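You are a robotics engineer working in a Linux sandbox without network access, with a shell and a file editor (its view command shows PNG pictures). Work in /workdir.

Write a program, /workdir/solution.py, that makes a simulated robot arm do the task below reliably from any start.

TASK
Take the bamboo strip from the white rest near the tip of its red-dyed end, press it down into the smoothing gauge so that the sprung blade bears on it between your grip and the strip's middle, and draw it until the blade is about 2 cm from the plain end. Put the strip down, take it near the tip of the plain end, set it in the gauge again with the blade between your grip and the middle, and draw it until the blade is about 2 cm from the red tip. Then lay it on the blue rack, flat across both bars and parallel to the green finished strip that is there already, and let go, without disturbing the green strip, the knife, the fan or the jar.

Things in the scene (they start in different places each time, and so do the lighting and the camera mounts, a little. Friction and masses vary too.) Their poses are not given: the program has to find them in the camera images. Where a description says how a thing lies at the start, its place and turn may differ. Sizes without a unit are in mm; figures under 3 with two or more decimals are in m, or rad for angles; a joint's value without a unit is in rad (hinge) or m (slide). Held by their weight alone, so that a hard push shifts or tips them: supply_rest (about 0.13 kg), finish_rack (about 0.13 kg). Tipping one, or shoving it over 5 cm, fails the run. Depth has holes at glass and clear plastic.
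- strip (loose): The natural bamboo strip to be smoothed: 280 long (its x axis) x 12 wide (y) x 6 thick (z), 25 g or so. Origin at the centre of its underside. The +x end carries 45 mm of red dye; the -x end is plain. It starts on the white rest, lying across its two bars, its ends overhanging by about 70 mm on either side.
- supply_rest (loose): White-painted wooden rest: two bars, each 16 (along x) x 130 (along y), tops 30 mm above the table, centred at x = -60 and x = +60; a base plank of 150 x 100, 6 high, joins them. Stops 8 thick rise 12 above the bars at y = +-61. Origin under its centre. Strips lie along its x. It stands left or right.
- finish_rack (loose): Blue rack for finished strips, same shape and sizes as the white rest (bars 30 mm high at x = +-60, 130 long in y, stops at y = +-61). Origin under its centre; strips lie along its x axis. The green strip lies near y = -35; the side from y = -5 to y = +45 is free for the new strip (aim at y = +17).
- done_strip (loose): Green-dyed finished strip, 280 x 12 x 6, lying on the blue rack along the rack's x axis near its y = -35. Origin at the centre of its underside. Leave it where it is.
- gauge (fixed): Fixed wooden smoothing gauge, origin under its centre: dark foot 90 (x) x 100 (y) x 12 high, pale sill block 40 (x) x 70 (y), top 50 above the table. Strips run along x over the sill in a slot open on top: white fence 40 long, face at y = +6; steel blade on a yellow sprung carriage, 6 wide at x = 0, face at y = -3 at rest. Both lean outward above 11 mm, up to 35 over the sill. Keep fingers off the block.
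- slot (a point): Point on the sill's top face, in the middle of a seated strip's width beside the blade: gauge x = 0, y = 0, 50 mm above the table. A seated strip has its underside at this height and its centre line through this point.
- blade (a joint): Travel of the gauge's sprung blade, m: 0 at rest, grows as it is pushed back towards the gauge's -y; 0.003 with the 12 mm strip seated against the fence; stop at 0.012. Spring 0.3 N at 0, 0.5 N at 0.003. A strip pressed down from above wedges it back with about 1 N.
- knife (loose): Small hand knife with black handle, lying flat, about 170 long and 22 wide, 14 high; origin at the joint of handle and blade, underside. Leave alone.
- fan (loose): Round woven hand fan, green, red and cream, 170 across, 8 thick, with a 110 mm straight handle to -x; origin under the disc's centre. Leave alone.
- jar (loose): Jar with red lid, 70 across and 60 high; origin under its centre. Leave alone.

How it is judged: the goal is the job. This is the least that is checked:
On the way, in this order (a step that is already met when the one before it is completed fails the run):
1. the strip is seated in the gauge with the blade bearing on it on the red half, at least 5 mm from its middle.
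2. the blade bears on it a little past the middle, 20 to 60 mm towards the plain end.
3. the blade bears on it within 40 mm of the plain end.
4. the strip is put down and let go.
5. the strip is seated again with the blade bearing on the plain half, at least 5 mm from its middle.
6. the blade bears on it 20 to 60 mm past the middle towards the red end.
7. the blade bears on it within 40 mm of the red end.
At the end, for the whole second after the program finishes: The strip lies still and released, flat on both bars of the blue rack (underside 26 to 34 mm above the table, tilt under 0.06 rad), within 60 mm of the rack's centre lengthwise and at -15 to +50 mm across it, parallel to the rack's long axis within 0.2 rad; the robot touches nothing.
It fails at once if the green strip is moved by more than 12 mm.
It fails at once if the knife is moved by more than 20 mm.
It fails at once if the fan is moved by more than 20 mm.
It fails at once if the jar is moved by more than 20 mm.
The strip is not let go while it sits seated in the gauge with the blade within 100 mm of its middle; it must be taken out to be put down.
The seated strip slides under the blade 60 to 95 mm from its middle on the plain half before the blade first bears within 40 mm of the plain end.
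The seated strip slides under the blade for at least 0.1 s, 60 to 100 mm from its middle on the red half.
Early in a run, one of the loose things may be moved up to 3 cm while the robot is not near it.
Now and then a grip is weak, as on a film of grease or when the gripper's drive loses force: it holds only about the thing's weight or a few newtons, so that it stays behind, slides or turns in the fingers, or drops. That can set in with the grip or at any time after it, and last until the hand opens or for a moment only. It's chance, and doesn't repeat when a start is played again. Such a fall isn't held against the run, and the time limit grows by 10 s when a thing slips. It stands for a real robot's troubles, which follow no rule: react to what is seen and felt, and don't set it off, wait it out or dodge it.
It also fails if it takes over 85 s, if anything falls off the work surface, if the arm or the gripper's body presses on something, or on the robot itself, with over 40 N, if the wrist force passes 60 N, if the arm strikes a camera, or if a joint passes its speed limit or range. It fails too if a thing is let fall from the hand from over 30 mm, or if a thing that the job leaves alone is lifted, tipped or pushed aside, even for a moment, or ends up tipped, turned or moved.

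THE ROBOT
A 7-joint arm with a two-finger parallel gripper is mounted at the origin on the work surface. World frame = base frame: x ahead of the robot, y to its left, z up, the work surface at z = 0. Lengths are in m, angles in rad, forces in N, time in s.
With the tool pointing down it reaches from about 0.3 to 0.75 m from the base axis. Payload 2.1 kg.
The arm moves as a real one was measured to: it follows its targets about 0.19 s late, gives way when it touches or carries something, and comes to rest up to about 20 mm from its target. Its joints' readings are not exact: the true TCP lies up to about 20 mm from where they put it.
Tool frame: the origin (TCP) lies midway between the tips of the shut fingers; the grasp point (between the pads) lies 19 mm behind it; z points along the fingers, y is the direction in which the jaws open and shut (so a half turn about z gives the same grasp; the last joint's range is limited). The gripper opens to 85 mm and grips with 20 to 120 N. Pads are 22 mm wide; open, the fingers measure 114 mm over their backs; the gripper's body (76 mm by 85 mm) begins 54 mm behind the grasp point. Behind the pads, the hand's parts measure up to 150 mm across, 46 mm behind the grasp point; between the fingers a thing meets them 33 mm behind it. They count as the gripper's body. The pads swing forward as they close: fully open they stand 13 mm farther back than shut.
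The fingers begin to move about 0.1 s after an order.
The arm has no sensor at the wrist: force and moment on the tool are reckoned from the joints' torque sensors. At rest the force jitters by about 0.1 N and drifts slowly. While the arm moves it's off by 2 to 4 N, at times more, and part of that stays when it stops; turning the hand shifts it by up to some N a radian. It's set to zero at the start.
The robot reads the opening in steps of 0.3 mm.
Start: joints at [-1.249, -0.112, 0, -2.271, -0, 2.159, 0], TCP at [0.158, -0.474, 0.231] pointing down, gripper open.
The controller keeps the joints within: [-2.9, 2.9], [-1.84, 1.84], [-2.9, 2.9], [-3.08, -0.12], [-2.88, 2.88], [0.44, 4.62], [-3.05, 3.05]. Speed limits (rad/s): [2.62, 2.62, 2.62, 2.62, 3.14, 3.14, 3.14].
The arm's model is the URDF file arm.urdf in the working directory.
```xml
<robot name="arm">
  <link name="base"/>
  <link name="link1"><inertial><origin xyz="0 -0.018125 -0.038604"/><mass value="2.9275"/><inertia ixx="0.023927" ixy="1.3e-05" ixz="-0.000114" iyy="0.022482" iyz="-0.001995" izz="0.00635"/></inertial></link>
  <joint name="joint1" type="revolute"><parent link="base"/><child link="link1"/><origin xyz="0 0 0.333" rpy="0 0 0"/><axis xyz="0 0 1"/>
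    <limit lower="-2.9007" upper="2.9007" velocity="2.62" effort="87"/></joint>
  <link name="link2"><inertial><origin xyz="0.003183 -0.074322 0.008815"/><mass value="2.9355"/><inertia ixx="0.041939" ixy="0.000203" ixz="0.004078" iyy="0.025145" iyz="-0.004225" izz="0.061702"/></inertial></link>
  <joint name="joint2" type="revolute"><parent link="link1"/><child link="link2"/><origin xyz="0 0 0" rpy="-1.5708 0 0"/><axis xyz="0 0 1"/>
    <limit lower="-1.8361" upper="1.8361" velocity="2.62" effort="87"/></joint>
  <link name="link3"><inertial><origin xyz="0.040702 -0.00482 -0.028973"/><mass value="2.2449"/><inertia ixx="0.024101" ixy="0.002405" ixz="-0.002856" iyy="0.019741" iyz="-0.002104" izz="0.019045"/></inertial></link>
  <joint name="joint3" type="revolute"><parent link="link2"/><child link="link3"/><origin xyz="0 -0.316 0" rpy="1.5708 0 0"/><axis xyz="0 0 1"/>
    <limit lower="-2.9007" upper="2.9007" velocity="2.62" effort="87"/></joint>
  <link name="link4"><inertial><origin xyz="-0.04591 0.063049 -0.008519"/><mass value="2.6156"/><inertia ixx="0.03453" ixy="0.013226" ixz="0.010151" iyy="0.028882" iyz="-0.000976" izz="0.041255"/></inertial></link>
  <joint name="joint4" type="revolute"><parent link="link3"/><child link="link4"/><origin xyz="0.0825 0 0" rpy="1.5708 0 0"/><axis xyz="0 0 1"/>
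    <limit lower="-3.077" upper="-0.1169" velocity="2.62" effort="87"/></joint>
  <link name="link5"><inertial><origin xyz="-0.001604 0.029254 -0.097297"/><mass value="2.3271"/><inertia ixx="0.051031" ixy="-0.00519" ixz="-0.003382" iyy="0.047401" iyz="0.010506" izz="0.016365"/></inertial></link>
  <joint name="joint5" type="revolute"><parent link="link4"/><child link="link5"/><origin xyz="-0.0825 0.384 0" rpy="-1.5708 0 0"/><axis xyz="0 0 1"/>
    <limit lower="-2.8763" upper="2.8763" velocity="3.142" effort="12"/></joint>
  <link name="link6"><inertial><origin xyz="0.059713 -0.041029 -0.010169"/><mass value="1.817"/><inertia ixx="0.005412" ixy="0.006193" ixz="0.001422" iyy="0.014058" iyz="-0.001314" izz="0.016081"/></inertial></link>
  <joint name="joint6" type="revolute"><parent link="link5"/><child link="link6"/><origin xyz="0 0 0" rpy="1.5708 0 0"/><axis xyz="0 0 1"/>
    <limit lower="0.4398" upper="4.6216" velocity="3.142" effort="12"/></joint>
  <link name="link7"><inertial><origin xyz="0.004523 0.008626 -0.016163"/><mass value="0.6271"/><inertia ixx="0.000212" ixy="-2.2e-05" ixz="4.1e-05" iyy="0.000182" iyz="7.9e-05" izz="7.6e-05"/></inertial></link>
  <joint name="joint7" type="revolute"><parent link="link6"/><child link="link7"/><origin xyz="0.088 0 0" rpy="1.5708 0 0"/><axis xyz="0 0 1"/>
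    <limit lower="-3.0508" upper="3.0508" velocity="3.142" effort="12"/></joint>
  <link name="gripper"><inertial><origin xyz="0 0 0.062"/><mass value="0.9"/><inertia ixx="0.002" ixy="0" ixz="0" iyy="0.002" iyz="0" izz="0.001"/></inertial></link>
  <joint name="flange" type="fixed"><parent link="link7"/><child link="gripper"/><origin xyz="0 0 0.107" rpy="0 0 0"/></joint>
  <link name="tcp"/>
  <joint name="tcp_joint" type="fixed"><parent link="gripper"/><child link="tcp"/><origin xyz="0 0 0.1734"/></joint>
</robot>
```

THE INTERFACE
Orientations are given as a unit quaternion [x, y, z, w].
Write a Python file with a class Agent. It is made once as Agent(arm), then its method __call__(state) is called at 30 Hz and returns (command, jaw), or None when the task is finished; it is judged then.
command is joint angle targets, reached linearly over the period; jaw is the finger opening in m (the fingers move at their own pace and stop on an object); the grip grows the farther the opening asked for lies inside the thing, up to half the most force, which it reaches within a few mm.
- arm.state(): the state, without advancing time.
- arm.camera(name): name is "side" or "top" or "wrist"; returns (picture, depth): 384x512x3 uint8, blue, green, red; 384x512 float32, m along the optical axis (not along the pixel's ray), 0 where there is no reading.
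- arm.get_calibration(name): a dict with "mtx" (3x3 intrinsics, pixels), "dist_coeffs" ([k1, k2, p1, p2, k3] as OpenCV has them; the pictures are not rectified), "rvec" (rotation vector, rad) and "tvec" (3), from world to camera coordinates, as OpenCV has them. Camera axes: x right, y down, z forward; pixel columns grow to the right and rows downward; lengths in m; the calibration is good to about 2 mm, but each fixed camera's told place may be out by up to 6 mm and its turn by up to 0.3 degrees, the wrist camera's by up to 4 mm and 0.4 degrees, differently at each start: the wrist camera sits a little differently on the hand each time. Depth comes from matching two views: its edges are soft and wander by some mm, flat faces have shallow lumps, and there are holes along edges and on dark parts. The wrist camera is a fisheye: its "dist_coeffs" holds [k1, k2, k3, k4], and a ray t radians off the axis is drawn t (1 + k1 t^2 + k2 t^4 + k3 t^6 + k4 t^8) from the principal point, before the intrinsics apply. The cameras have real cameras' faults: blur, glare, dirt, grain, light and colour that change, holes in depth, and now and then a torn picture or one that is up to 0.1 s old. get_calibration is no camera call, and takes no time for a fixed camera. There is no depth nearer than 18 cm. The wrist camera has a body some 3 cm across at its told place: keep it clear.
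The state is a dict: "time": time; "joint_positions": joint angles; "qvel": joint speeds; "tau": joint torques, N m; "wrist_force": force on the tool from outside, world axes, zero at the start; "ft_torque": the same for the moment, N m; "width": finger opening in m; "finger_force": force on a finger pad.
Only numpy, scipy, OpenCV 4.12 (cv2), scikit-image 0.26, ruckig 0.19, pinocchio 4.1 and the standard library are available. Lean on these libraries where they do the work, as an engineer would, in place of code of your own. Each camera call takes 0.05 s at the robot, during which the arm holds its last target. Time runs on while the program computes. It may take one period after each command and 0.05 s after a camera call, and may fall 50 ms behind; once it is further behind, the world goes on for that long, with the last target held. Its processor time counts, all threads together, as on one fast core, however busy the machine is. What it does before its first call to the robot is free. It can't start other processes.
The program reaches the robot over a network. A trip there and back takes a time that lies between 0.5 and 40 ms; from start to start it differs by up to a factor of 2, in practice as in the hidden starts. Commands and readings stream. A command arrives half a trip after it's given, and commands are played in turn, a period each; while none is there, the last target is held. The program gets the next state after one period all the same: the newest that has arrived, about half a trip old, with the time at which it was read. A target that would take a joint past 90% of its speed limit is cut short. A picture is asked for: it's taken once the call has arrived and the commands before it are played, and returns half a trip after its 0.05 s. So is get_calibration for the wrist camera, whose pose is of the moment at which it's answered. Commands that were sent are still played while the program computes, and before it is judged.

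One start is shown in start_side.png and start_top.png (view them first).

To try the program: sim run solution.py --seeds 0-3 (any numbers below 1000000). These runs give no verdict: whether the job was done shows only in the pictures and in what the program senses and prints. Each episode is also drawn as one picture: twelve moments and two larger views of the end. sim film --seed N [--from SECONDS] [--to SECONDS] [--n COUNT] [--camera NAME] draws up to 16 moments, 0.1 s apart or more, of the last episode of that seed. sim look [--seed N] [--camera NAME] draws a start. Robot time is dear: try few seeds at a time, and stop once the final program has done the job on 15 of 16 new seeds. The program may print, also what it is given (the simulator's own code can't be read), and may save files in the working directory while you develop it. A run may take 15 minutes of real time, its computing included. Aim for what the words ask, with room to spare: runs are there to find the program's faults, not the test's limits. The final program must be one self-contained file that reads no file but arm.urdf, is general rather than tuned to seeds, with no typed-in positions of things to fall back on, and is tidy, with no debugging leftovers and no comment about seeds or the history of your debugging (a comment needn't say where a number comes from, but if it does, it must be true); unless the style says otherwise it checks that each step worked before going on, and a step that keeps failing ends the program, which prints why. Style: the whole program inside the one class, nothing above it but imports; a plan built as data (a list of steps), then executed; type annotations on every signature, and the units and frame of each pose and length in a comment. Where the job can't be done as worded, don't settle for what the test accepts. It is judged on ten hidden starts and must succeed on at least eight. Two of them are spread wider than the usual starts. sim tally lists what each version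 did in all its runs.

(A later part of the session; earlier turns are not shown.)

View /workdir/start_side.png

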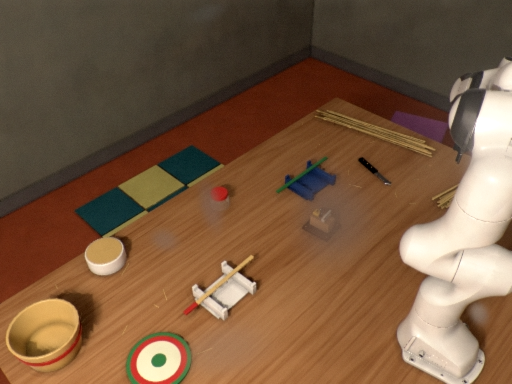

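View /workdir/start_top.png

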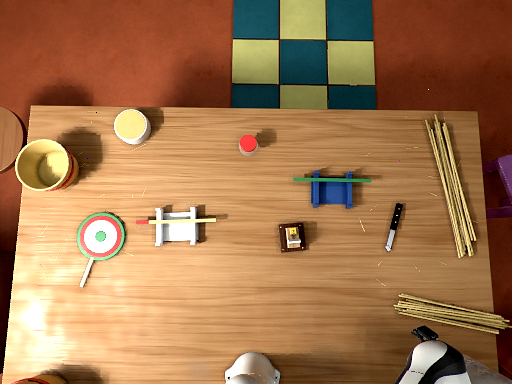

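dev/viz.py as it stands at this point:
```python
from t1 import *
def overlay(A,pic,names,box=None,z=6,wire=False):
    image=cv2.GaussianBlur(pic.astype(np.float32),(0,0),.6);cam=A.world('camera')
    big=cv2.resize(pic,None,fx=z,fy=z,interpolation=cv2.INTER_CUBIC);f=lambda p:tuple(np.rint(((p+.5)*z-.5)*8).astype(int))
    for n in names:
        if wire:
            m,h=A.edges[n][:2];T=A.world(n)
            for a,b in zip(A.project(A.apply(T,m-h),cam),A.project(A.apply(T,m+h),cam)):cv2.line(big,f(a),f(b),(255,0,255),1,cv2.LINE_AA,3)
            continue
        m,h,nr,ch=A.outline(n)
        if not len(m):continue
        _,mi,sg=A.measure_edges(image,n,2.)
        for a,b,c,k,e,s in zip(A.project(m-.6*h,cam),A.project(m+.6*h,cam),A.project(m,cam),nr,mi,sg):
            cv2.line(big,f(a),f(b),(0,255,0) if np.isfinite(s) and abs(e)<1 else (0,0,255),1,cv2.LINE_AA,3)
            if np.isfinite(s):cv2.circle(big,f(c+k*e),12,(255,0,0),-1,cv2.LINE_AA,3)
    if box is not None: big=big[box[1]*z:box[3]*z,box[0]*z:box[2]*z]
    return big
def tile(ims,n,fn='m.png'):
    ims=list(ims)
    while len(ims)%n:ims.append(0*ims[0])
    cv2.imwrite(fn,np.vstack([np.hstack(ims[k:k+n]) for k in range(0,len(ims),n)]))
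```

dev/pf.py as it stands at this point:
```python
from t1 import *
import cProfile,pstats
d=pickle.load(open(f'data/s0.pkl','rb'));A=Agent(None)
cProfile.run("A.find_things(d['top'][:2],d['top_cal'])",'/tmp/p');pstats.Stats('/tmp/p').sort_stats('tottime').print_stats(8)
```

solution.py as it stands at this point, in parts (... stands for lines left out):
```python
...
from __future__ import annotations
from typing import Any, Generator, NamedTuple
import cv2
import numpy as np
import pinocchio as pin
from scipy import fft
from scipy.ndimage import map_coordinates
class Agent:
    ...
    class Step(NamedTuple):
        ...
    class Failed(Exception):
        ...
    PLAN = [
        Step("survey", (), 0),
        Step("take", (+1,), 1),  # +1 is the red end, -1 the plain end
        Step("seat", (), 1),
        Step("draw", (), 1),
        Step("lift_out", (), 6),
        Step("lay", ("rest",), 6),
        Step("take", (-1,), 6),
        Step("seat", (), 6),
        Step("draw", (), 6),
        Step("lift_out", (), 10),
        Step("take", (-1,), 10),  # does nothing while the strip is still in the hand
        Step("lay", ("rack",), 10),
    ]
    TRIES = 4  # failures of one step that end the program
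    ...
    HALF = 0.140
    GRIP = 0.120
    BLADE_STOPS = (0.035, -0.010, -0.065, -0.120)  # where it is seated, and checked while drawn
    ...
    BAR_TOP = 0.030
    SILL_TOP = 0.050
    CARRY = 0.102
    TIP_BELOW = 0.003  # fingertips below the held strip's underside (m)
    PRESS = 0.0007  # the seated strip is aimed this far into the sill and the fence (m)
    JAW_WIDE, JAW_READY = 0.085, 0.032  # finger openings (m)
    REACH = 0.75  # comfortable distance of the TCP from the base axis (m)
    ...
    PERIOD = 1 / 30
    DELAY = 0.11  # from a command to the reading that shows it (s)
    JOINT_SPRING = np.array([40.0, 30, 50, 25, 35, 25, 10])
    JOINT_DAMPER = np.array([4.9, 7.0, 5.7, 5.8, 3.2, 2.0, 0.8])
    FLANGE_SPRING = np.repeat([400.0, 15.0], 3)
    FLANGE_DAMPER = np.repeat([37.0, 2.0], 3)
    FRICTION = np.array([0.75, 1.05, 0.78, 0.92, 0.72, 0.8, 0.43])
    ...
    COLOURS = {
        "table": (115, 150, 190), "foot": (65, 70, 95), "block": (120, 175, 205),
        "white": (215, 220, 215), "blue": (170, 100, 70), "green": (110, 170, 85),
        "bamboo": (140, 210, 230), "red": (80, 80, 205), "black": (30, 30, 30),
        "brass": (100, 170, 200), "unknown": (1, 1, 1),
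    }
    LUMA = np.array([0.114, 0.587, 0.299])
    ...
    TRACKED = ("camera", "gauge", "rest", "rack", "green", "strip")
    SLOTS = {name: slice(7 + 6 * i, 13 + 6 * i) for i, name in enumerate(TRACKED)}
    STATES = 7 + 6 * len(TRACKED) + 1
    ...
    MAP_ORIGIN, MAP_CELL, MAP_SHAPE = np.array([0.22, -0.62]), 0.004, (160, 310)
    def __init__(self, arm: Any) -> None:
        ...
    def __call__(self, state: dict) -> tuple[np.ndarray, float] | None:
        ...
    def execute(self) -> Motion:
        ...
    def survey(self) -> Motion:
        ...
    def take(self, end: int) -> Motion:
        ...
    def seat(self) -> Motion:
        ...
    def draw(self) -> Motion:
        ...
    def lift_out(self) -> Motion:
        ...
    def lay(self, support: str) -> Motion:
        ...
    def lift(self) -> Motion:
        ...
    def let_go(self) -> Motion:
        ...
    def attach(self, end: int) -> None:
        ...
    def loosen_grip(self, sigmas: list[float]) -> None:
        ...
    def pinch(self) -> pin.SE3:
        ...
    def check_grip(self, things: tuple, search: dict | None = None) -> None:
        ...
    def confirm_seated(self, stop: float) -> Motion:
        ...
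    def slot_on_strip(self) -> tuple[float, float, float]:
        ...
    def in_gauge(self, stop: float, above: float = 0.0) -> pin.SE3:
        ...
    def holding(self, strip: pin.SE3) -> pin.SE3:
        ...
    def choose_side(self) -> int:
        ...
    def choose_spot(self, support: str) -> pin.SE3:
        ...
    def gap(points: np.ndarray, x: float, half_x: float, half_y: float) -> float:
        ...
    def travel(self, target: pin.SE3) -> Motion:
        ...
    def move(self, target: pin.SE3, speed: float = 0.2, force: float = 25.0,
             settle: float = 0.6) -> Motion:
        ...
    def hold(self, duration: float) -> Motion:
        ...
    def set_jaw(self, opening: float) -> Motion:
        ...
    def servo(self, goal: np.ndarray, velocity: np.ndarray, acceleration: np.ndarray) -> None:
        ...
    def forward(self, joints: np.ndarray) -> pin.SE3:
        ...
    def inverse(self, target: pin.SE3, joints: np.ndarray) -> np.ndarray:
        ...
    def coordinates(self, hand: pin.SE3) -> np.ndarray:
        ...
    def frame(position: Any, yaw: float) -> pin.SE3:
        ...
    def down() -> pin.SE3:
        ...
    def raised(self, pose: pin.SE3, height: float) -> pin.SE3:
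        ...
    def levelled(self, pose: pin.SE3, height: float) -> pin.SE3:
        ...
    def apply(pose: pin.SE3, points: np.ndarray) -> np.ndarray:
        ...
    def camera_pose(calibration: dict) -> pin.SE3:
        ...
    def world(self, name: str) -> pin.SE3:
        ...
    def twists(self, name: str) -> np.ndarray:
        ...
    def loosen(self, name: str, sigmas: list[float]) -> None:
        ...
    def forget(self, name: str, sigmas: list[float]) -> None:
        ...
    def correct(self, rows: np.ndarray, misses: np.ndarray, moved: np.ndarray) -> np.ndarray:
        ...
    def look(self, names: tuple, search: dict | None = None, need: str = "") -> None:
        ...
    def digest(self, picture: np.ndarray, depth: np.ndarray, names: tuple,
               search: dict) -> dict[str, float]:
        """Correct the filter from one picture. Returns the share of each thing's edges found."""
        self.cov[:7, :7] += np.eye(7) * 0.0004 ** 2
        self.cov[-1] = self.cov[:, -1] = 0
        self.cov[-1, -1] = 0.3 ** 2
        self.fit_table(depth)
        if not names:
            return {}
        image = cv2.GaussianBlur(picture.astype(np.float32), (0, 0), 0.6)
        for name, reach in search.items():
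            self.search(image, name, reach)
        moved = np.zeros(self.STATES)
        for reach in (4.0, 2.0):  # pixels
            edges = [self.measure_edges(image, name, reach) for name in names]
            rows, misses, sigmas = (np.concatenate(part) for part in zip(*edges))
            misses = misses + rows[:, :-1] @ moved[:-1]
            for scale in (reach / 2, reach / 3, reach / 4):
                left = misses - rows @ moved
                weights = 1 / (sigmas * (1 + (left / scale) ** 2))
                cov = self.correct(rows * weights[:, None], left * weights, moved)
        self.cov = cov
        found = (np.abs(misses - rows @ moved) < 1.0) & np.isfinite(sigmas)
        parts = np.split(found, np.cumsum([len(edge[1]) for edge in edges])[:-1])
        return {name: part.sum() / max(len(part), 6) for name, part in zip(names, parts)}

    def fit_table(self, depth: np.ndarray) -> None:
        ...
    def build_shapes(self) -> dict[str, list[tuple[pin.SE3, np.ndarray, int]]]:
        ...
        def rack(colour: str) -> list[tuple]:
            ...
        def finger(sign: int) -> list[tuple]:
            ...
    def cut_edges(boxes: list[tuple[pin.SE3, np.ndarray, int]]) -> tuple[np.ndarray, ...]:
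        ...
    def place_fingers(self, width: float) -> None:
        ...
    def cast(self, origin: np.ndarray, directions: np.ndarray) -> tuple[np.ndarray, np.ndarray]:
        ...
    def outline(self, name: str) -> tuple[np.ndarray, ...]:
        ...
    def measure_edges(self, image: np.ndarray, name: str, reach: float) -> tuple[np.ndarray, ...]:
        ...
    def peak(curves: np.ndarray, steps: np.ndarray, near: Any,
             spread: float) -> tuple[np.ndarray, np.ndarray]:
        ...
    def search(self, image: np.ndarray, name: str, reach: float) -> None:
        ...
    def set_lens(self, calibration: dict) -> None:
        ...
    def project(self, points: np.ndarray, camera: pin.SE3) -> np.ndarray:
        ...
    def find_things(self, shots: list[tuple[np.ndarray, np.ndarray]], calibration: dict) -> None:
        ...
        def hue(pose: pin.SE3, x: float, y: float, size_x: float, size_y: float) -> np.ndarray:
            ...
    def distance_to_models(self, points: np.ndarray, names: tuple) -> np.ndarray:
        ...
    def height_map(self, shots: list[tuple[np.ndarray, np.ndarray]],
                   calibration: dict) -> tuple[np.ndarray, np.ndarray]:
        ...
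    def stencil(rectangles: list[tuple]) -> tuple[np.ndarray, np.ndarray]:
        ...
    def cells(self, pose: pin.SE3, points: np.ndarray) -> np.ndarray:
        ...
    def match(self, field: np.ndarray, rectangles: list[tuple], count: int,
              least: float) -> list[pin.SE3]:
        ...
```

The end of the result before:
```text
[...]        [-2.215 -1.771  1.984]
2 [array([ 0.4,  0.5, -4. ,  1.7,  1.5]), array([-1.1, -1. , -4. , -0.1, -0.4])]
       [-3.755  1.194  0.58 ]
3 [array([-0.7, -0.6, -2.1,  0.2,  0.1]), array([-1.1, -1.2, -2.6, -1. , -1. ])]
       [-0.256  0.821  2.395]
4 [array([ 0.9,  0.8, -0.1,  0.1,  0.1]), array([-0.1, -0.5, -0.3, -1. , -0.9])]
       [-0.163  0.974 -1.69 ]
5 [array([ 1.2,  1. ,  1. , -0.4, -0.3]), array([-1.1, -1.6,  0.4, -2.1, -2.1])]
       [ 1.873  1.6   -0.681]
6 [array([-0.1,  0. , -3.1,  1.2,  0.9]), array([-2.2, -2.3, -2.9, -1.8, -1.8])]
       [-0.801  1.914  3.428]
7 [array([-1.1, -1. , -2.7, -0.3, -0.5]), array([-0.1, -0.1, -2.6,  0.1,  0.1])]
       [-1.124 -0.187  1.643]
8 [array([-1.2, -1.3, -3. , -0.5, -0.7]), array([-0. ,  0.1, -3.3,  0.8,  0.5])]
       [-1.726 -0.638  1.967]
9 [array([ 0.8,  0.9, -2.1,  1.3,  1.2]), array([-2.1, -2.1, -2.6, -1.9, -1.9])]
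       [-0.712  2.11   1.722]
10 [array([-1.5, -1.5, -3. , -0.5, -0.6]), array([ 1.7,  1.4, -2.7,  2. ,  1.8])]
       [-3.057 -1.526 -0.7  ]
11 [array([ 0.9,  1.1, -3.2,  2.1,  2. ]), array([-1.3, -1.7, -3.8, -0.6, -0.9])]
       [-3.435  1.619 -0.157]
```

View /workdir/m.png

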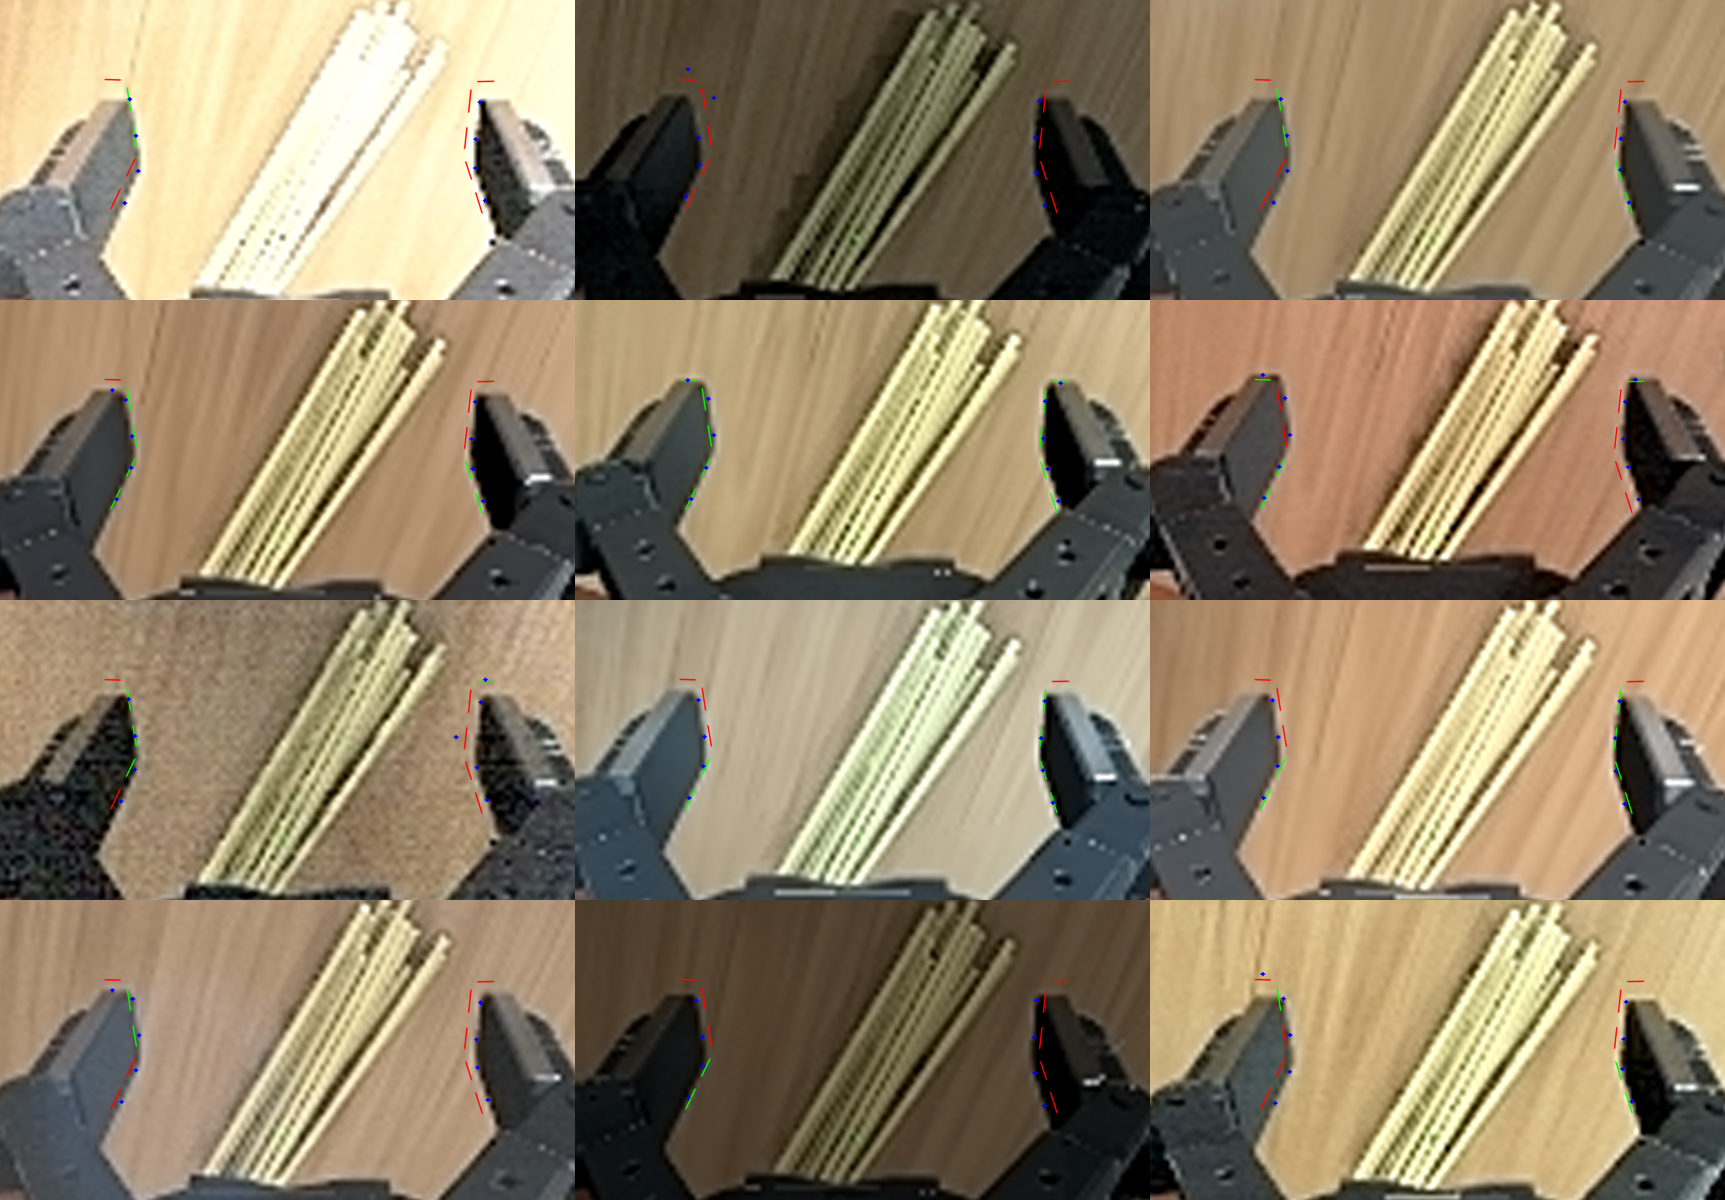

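```bash
cd /workdir; python3 - <<'E'
s=open('solution.py').read()
def rep(a,b):
    global s
    assert s.count(a)==1,a
    s=s.replace(a,b)
rep("for reach in (4.0, 2.0):  # pixels","for reach in (5.0, 3.0, 2.0) if search else (3.5, 2.0):  # pixels")
rep("self.cov[-1, -1] = 0.3 ** 2","self.cov[-1, -1] = 0.4 ** 2")
open('solution.py','w').write(s)
E
cat > dev/wrap.py <<'E'


import pickle as _pk, time as _tm, traceback as _tb
_Base = Agent
class Agent(_Base):
    def __init__(s, arm):
        super().__init__(arm); s.LOG=[]; s.LOOKS=[]; s.EV=[]; s.tag=''; s.c0=None; s.TOP=None
    def execute(s):
        for n in ('take','seat','draw','lift_out','lay','recover'):
            if hasattr(s,n): setattr(s,n,s._wrap(n,getattr(s,n)))
        yield from super().execute()
        yield from s.extra()
    def extra(s):
        return
        yield
    def _wrap(s,n,f):
        def g(*a):
            s.tag=n; s.EV.append((s.state['time'],n,a)); yield from f(*a)
        return g
    def find_things(s,shots,cal):
        s.TOP=(shots,cal); super().find_things(shots,cal)
    def digest(s,picture,depth,names,search):
        pre=(dict(s.pose),dict(s.parent),s.offset.copy(),s.cov.copy(),s.end,s.seen.copy())
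        t=_tm.process_time(); r=super().digest(picture,depth,names,search)
        s.LOOKS.append(dict(t=s.state['time'],tag=s.tag,pic=picture,depth=depth.astype(np.float16),names=names,search=search,pre=pre,post=(dict(s.pose),dict(s.parent),s.offset.copy(),s.cov.copy(),s.end,s.seen.copy()),shares=r,cpu=_tm.process_time()-t,goal=s.goal.copy()))
        return r
    def __call__(s,st):
        try: r=super().__call__(st)
        except Exception: print(_tb.format_exc()); r=None
        s.LOG.append(dict(st,goal=s.goal.copy(),cmd=s.command.copy(),load=s.load.copy(),tag=s.tag,jaw=s.jaw))
        if r is None:
            fn='data/r%d.pkl'%(_tm.time()*1000%1e8); _pk.dump(dict(log=s.LOG,looks=s.LOOKS,ev=s.EV,top=s.TOP,clutter=s.clutter),open(fn,'wb')); print('LOG',fn)
        return r
E
cat > dev/touch.py <<'E'
_B2=Agent
class Agent(_B2):
    def extra(s):
        s.tag='touch';s.jaw=.012
        yield from s.travel(s.frame([.35,-.2,.12],-1.5)*s.down())
        yield from s.move(s.frame([.35,-.2,.06],-1.5)*s.down());s.look(())
        yield from s.move(s.frame([.35,-.2,.008],-1.5)*s.down())
        try: yield from s.move(s.frame([.35,-.2,-.008],-1.5)*s.down(),speed=.012,force=8)
        except s.Failed as e: print('touch z',s.forward(s.state['joint_positions']+s.offset).translation*1e3)
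        yield from s.move(s.frame([.35,-.2,.05],-1.5)*s.down())
E
cat > dev/run.sh <<'E'
#!/bin/bash
# usage: run.sh seeds [extra.py]
cd /workdir; cat solution.py dev/wrap.py $2 > dev/_run.py
sim run dev/_run.py --seeds $1 | tee /tmp/out.txt | grep -v "LOG"
python3 - <<'P'
import re,os
seed=None
for l in open('/tmp/out.txt'):
    m=re.match(r'seed (\d+):',l)
    if m:seed=m[1]
    m=re.search(r'LOG (\S+)',l)
    if m:os.replace(m[1],f'data/run{seed}.pkl')
P
E
chmod +x dev/run.sh
cat > dev/rep.py <<'E'
from viz import *
D0=pickle.load(open('data/s0.pkl','rb'))
def load(seed):
    R=pickle.load(open(f'data/run{seed}.pkl','rb'));A=Agent(None);A.set_lens(D0['wrist_cal']);A.clutter=R['clutter'];return R,A
def put(A,st):
    A.pose,A.parent,A.offset,A.cov,A.end,A.seen=dict(st[0]),dict(st[1]),st[2].copy(),st[3].copy(),st[4],st[5]
if __name__=='__main__':
    R,A=load(sys.argv[1]);ims=[];sel=[int(a) for a in sys.argv[2:]]
    C0=(A.forward(D0['state']['joint_positions']).inverse()*A.camera_pose(D0['wrist_cal'])).translation
    for i,L in enumerate(R['looks']):
        put(A,L['post']);o='%2d %5.1f %-8s cpu%.2f '%(i,L['t'],L['tag'],L['cpu'])+' '.join('%s%.2f'%(k[:2],v) for k,v in L['shares'].items())
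        e=pin.log6(A.forward(L['goal']).actInv(A.forward(A.seen))).vector*1e3;o+=' | err %.1f %.1f'%(np.linalg.norm(e[:3]),np.linalg.norm(e[3:]))
        if A.end:
            h=A.pose['strip'];p=h.act(np.array([A.end*.14,0,0]));g=h.act(np.array([A.end*.12,0,0]));o+=' | tip %.1f y %.1f z %.1f droop %.3f yaw %.3f'%(p[0]*1e3,g[1]*1e3,g[2]*1e3,-A.end*h.rotation[2,0],A.end*h.rotation[1,0])
            if 'gauge' in L['names']:o+=' | slot %s'%(np.array(A.slot_on_strip())*1e3).round(1)
        else:o+=' | cam %s strip %s'%(((A.pose['camera'].translation-C0)*1e3).round(1),(P(A.world('strip'))*1e3).round(1))
        print(o)
        if i in sel:
            im=overlay(A,L['pic'],L['names'],(195,10,305,260),z=4);cv2.putText(im,str(i),(5,30),0,1,(255,255,255),2);ims.append(im)
    print([(round(t,1),n) for t,n,a in R['ev']])
    if ims:tile(ims,min(len(ims),4))
E
dev/run.sh 3 dev/touch.py; python3 dev/rep.py 3
```

```text
seed 3: ran (57.88 s, 0.73 s of it while the program computed)
  peaks (forces smoothed over 0.04 s; joint_speed as a share of its limit): {'wrist_N': 10.5, 'joint_speed': 0.63}
  printed:
    48.8 s: step 11 (lay) failed: the strip does not lie where it was put on the rack
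    touch z [ 3.49512301e+02 -1.99586877e+02  1.93183023e-01]
seed 3 drawn, picture: /workdir/pics/film_15_3.png
1 run
 0   0.0          cpu0.01  | err 0.0 0.0 | cam [-0.  -0.  -0.3] strip [ 660.  -260.    30.  1439.9]
 1   3.5 take     cpu0.46 re0.92 st0.58 le0.67 ri0.67 | err 2.3 2.9 | cam [1.3 0.9 3.3] strip [ 662.7 -253.1   30.  1442.4]
 2   4.7 take     cpu0.04 re0.91 st0.76 le0.67 ri0.50 | err 0.6 2.8 | cam [1.6 1.1 3.5] strip [ 664.1 -249.3   30.  1444.7]
 3   6.1 take     cpu0.03 re0.88 st0.78 le0.67 ri0.50 | err 1.4 1.8 | cam [1.7 1.1 3.6] strip [ 664.4 -248.2   30.  1445. ]
 4   7.6 take     cpu0.06 st0.95 | err 0.9 1.8 | tip 20.3 y -0.1 z -4.0 droop 0.003 yaw 0.000
 5   9.9 seat     cpu0.11 ga0.85 st0.89 | err 1.9 1.2 | tip 20.1 y -0.1 z -4.0 droop 0.002 yaw -0.001 | slot [40.9  4.  53.8]
 6  10.9 seat     cpu0.06 ga0.88 st1.00 | err 1.1 0.7 | tip 20.0 y -0.1 z -4.1 droop 0.002 yaw 0.000 | slot [34.5  0.4 21.2]
 7  12.5 seat     cpu0.07 ga0.90 st1.00 | err 1.3 3.8 | tip 19.9 y -0.2 z -4.2 droop -0.007 yaw 0.001 | slot [34.4 -0.2  0.6]
 8  13.9 draw     cpu0.07 ga0.90 st1.00 | err 0.8 3.6 | tip 19.7 y -0.2 z -4.1 droop -0.012 yaw -0.001 | slot [-9.1 -0.   0.9]
 9  15.6 draw     cpu0.06 ga0.93 st1.00 | err 0.1 1.5 | tip 19.7 y -0.1 z -4.0 droop -0.020 yaw -0.002 | slot [-65.1   0.1   0.9]
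10  17.2 draw     cpu0.06 ga0.94 st0.94 | err 0.3 1.2 | tip 19.6 y -0.1 z -3.9 droop -0.028 yaw -0.003 | slot [-120.2    0.     0.8]
11  18.3 lift_out cpu0.06 st0.81 | err 1.5 5.5 | tip 20.4 y -0.0 z -3.9 droop -0.004 yaw -0.002
12  20.9 lay      cpu0.21 re0.98 st0.97 | err 1.3 3.1 | tip 20.3 y -0.1 z -4.0 droop 0.001 yaw -0.000
13  22.0 lay      cpu0.08 re0.98 st0.90 | err 0.9 1.1 | tip 20.4 y -0.1 z -4.0 droop -0.001 yaw 0.000
14  24.5 lay      cpu0.07 re1.00 st0.74 | err 0.9 2.8 | cam [1.9 1.2 2.9] strip [ 667.1 -240.7   30.  1482.6]
15  27.4 take     cpu0.33 re0.80 st0.77 le0.67 ri0.50 | err 1.0 2.9 | cam [1.9 1.1 3. ] strip [ 665.4 -244.    30.  1482.5]
16  28.5 take     cpu0.04 re0.88 st0.73 le0.67 ri0.50 | err 0.9 3.3 | cam [2.  1.1 3. ] strip [ 665.5 -244.2   30.  1482. ]
17  29.9 take     cpu0.04 re0.90 st0.68 le0.83 ri0.50 | err 1.5 2.1 | cam [2.  1.1 3. ] strip [ 665.4 -244.4   30.  1482.3]
18  31.5 take     cpu0.07 st0.91 | err 1.5 2.9 | tip 25.9 y -0.1 z -4.2 droop -0.026 yaw -0.000
19  33.8 seat     cpu0.14 ga0.88 st0.90 | err 1.9 2.6 | tip 21.6 y -0.1 z -4.1 droop 0.005 yaw -0.002 | slot [43.1  0.4 51.4]
20  34.9 seat     cpu0.08 ga0.83 st0.94 | err 1.0 2.1 | tip 20.3 y -0.1 z -4.1 droop 0.007 yaw -0.002 | slot [35.1  0.2 21.4]
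21  36.5 seat     cpu0.07 ga0.85 st0.97 | err 1.1 3.6 | tip 20.1 y -0.0 z -4.2 droop -0.005 yaw -0.003 | slot [35.5 -0.1  0.4]
22  37.9 draw     cpu0.08 ga0.78 st0.86 | err 0.5 2.6 | tip 19.4 y -0.0 z -4.2 droop -0.005 yaw 0.001 | slot [-9.  -0.2  0.1]
23  39.6 draw     cpu0.07 ga0.84 st0.87 | err 0.2 1.4 | tip 20.1 y -0.1 z -4.2 droop -0.012 yaw 0.001 | slot [-66.    0.1   0.5]
24  41.2 draw     cpu0.07 ga0.85 st0.97 | err 0.3 1.2 | tip 19.7 y -0.1 z -4.1 droop -0.017 yaw 0.003 | slot [-119.9    0.2    0.4]
25  42.3 lift_out cpu0.07 st0.85 | err 1.6 4.8 | tip 21.7 y -0.0 z -4.2 droop -0.001 yaw 0.001
26  44.4 lay      cpu0.33 ra0.72 gr0.77 st0.88 | err 0.8 2.9 | tip 32.7 y -0.0 z -3.3 droop -0.061 yaw 0.004
27  45.6 lay      cpu0.08 ra0.67 gr0.82 st0.92 | err 0.9 1.6 | tip 43.6 y -0.0 z -3.5 droop -0.046 yaw 0.002
28  48.8 lay      cpu0.08 ra0.62 gr0.77 st0.91 | err 0.8 3.9 | cam [2.7 1.1 2.9] strip [ 559.7  247.8   30.1 1566.4]
29  52.4 touch    cpu0.00  | err 1.2 3.2 | cam [2.7 1.1 2.9] strip [ 559.7  247.8   30.1 1566.3]
[(0.4, 'take'), (7.6, 'seat'), (12.5, 'draw'), (17.2, 'lift_out'), (18.3, 'lay'), (24.5, 'take'), (31.5, 'seat'), (36.5, 'draw'), (41.2, 'lift_out'), (42.3, 'take'), (42.3, 'lay')]
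```

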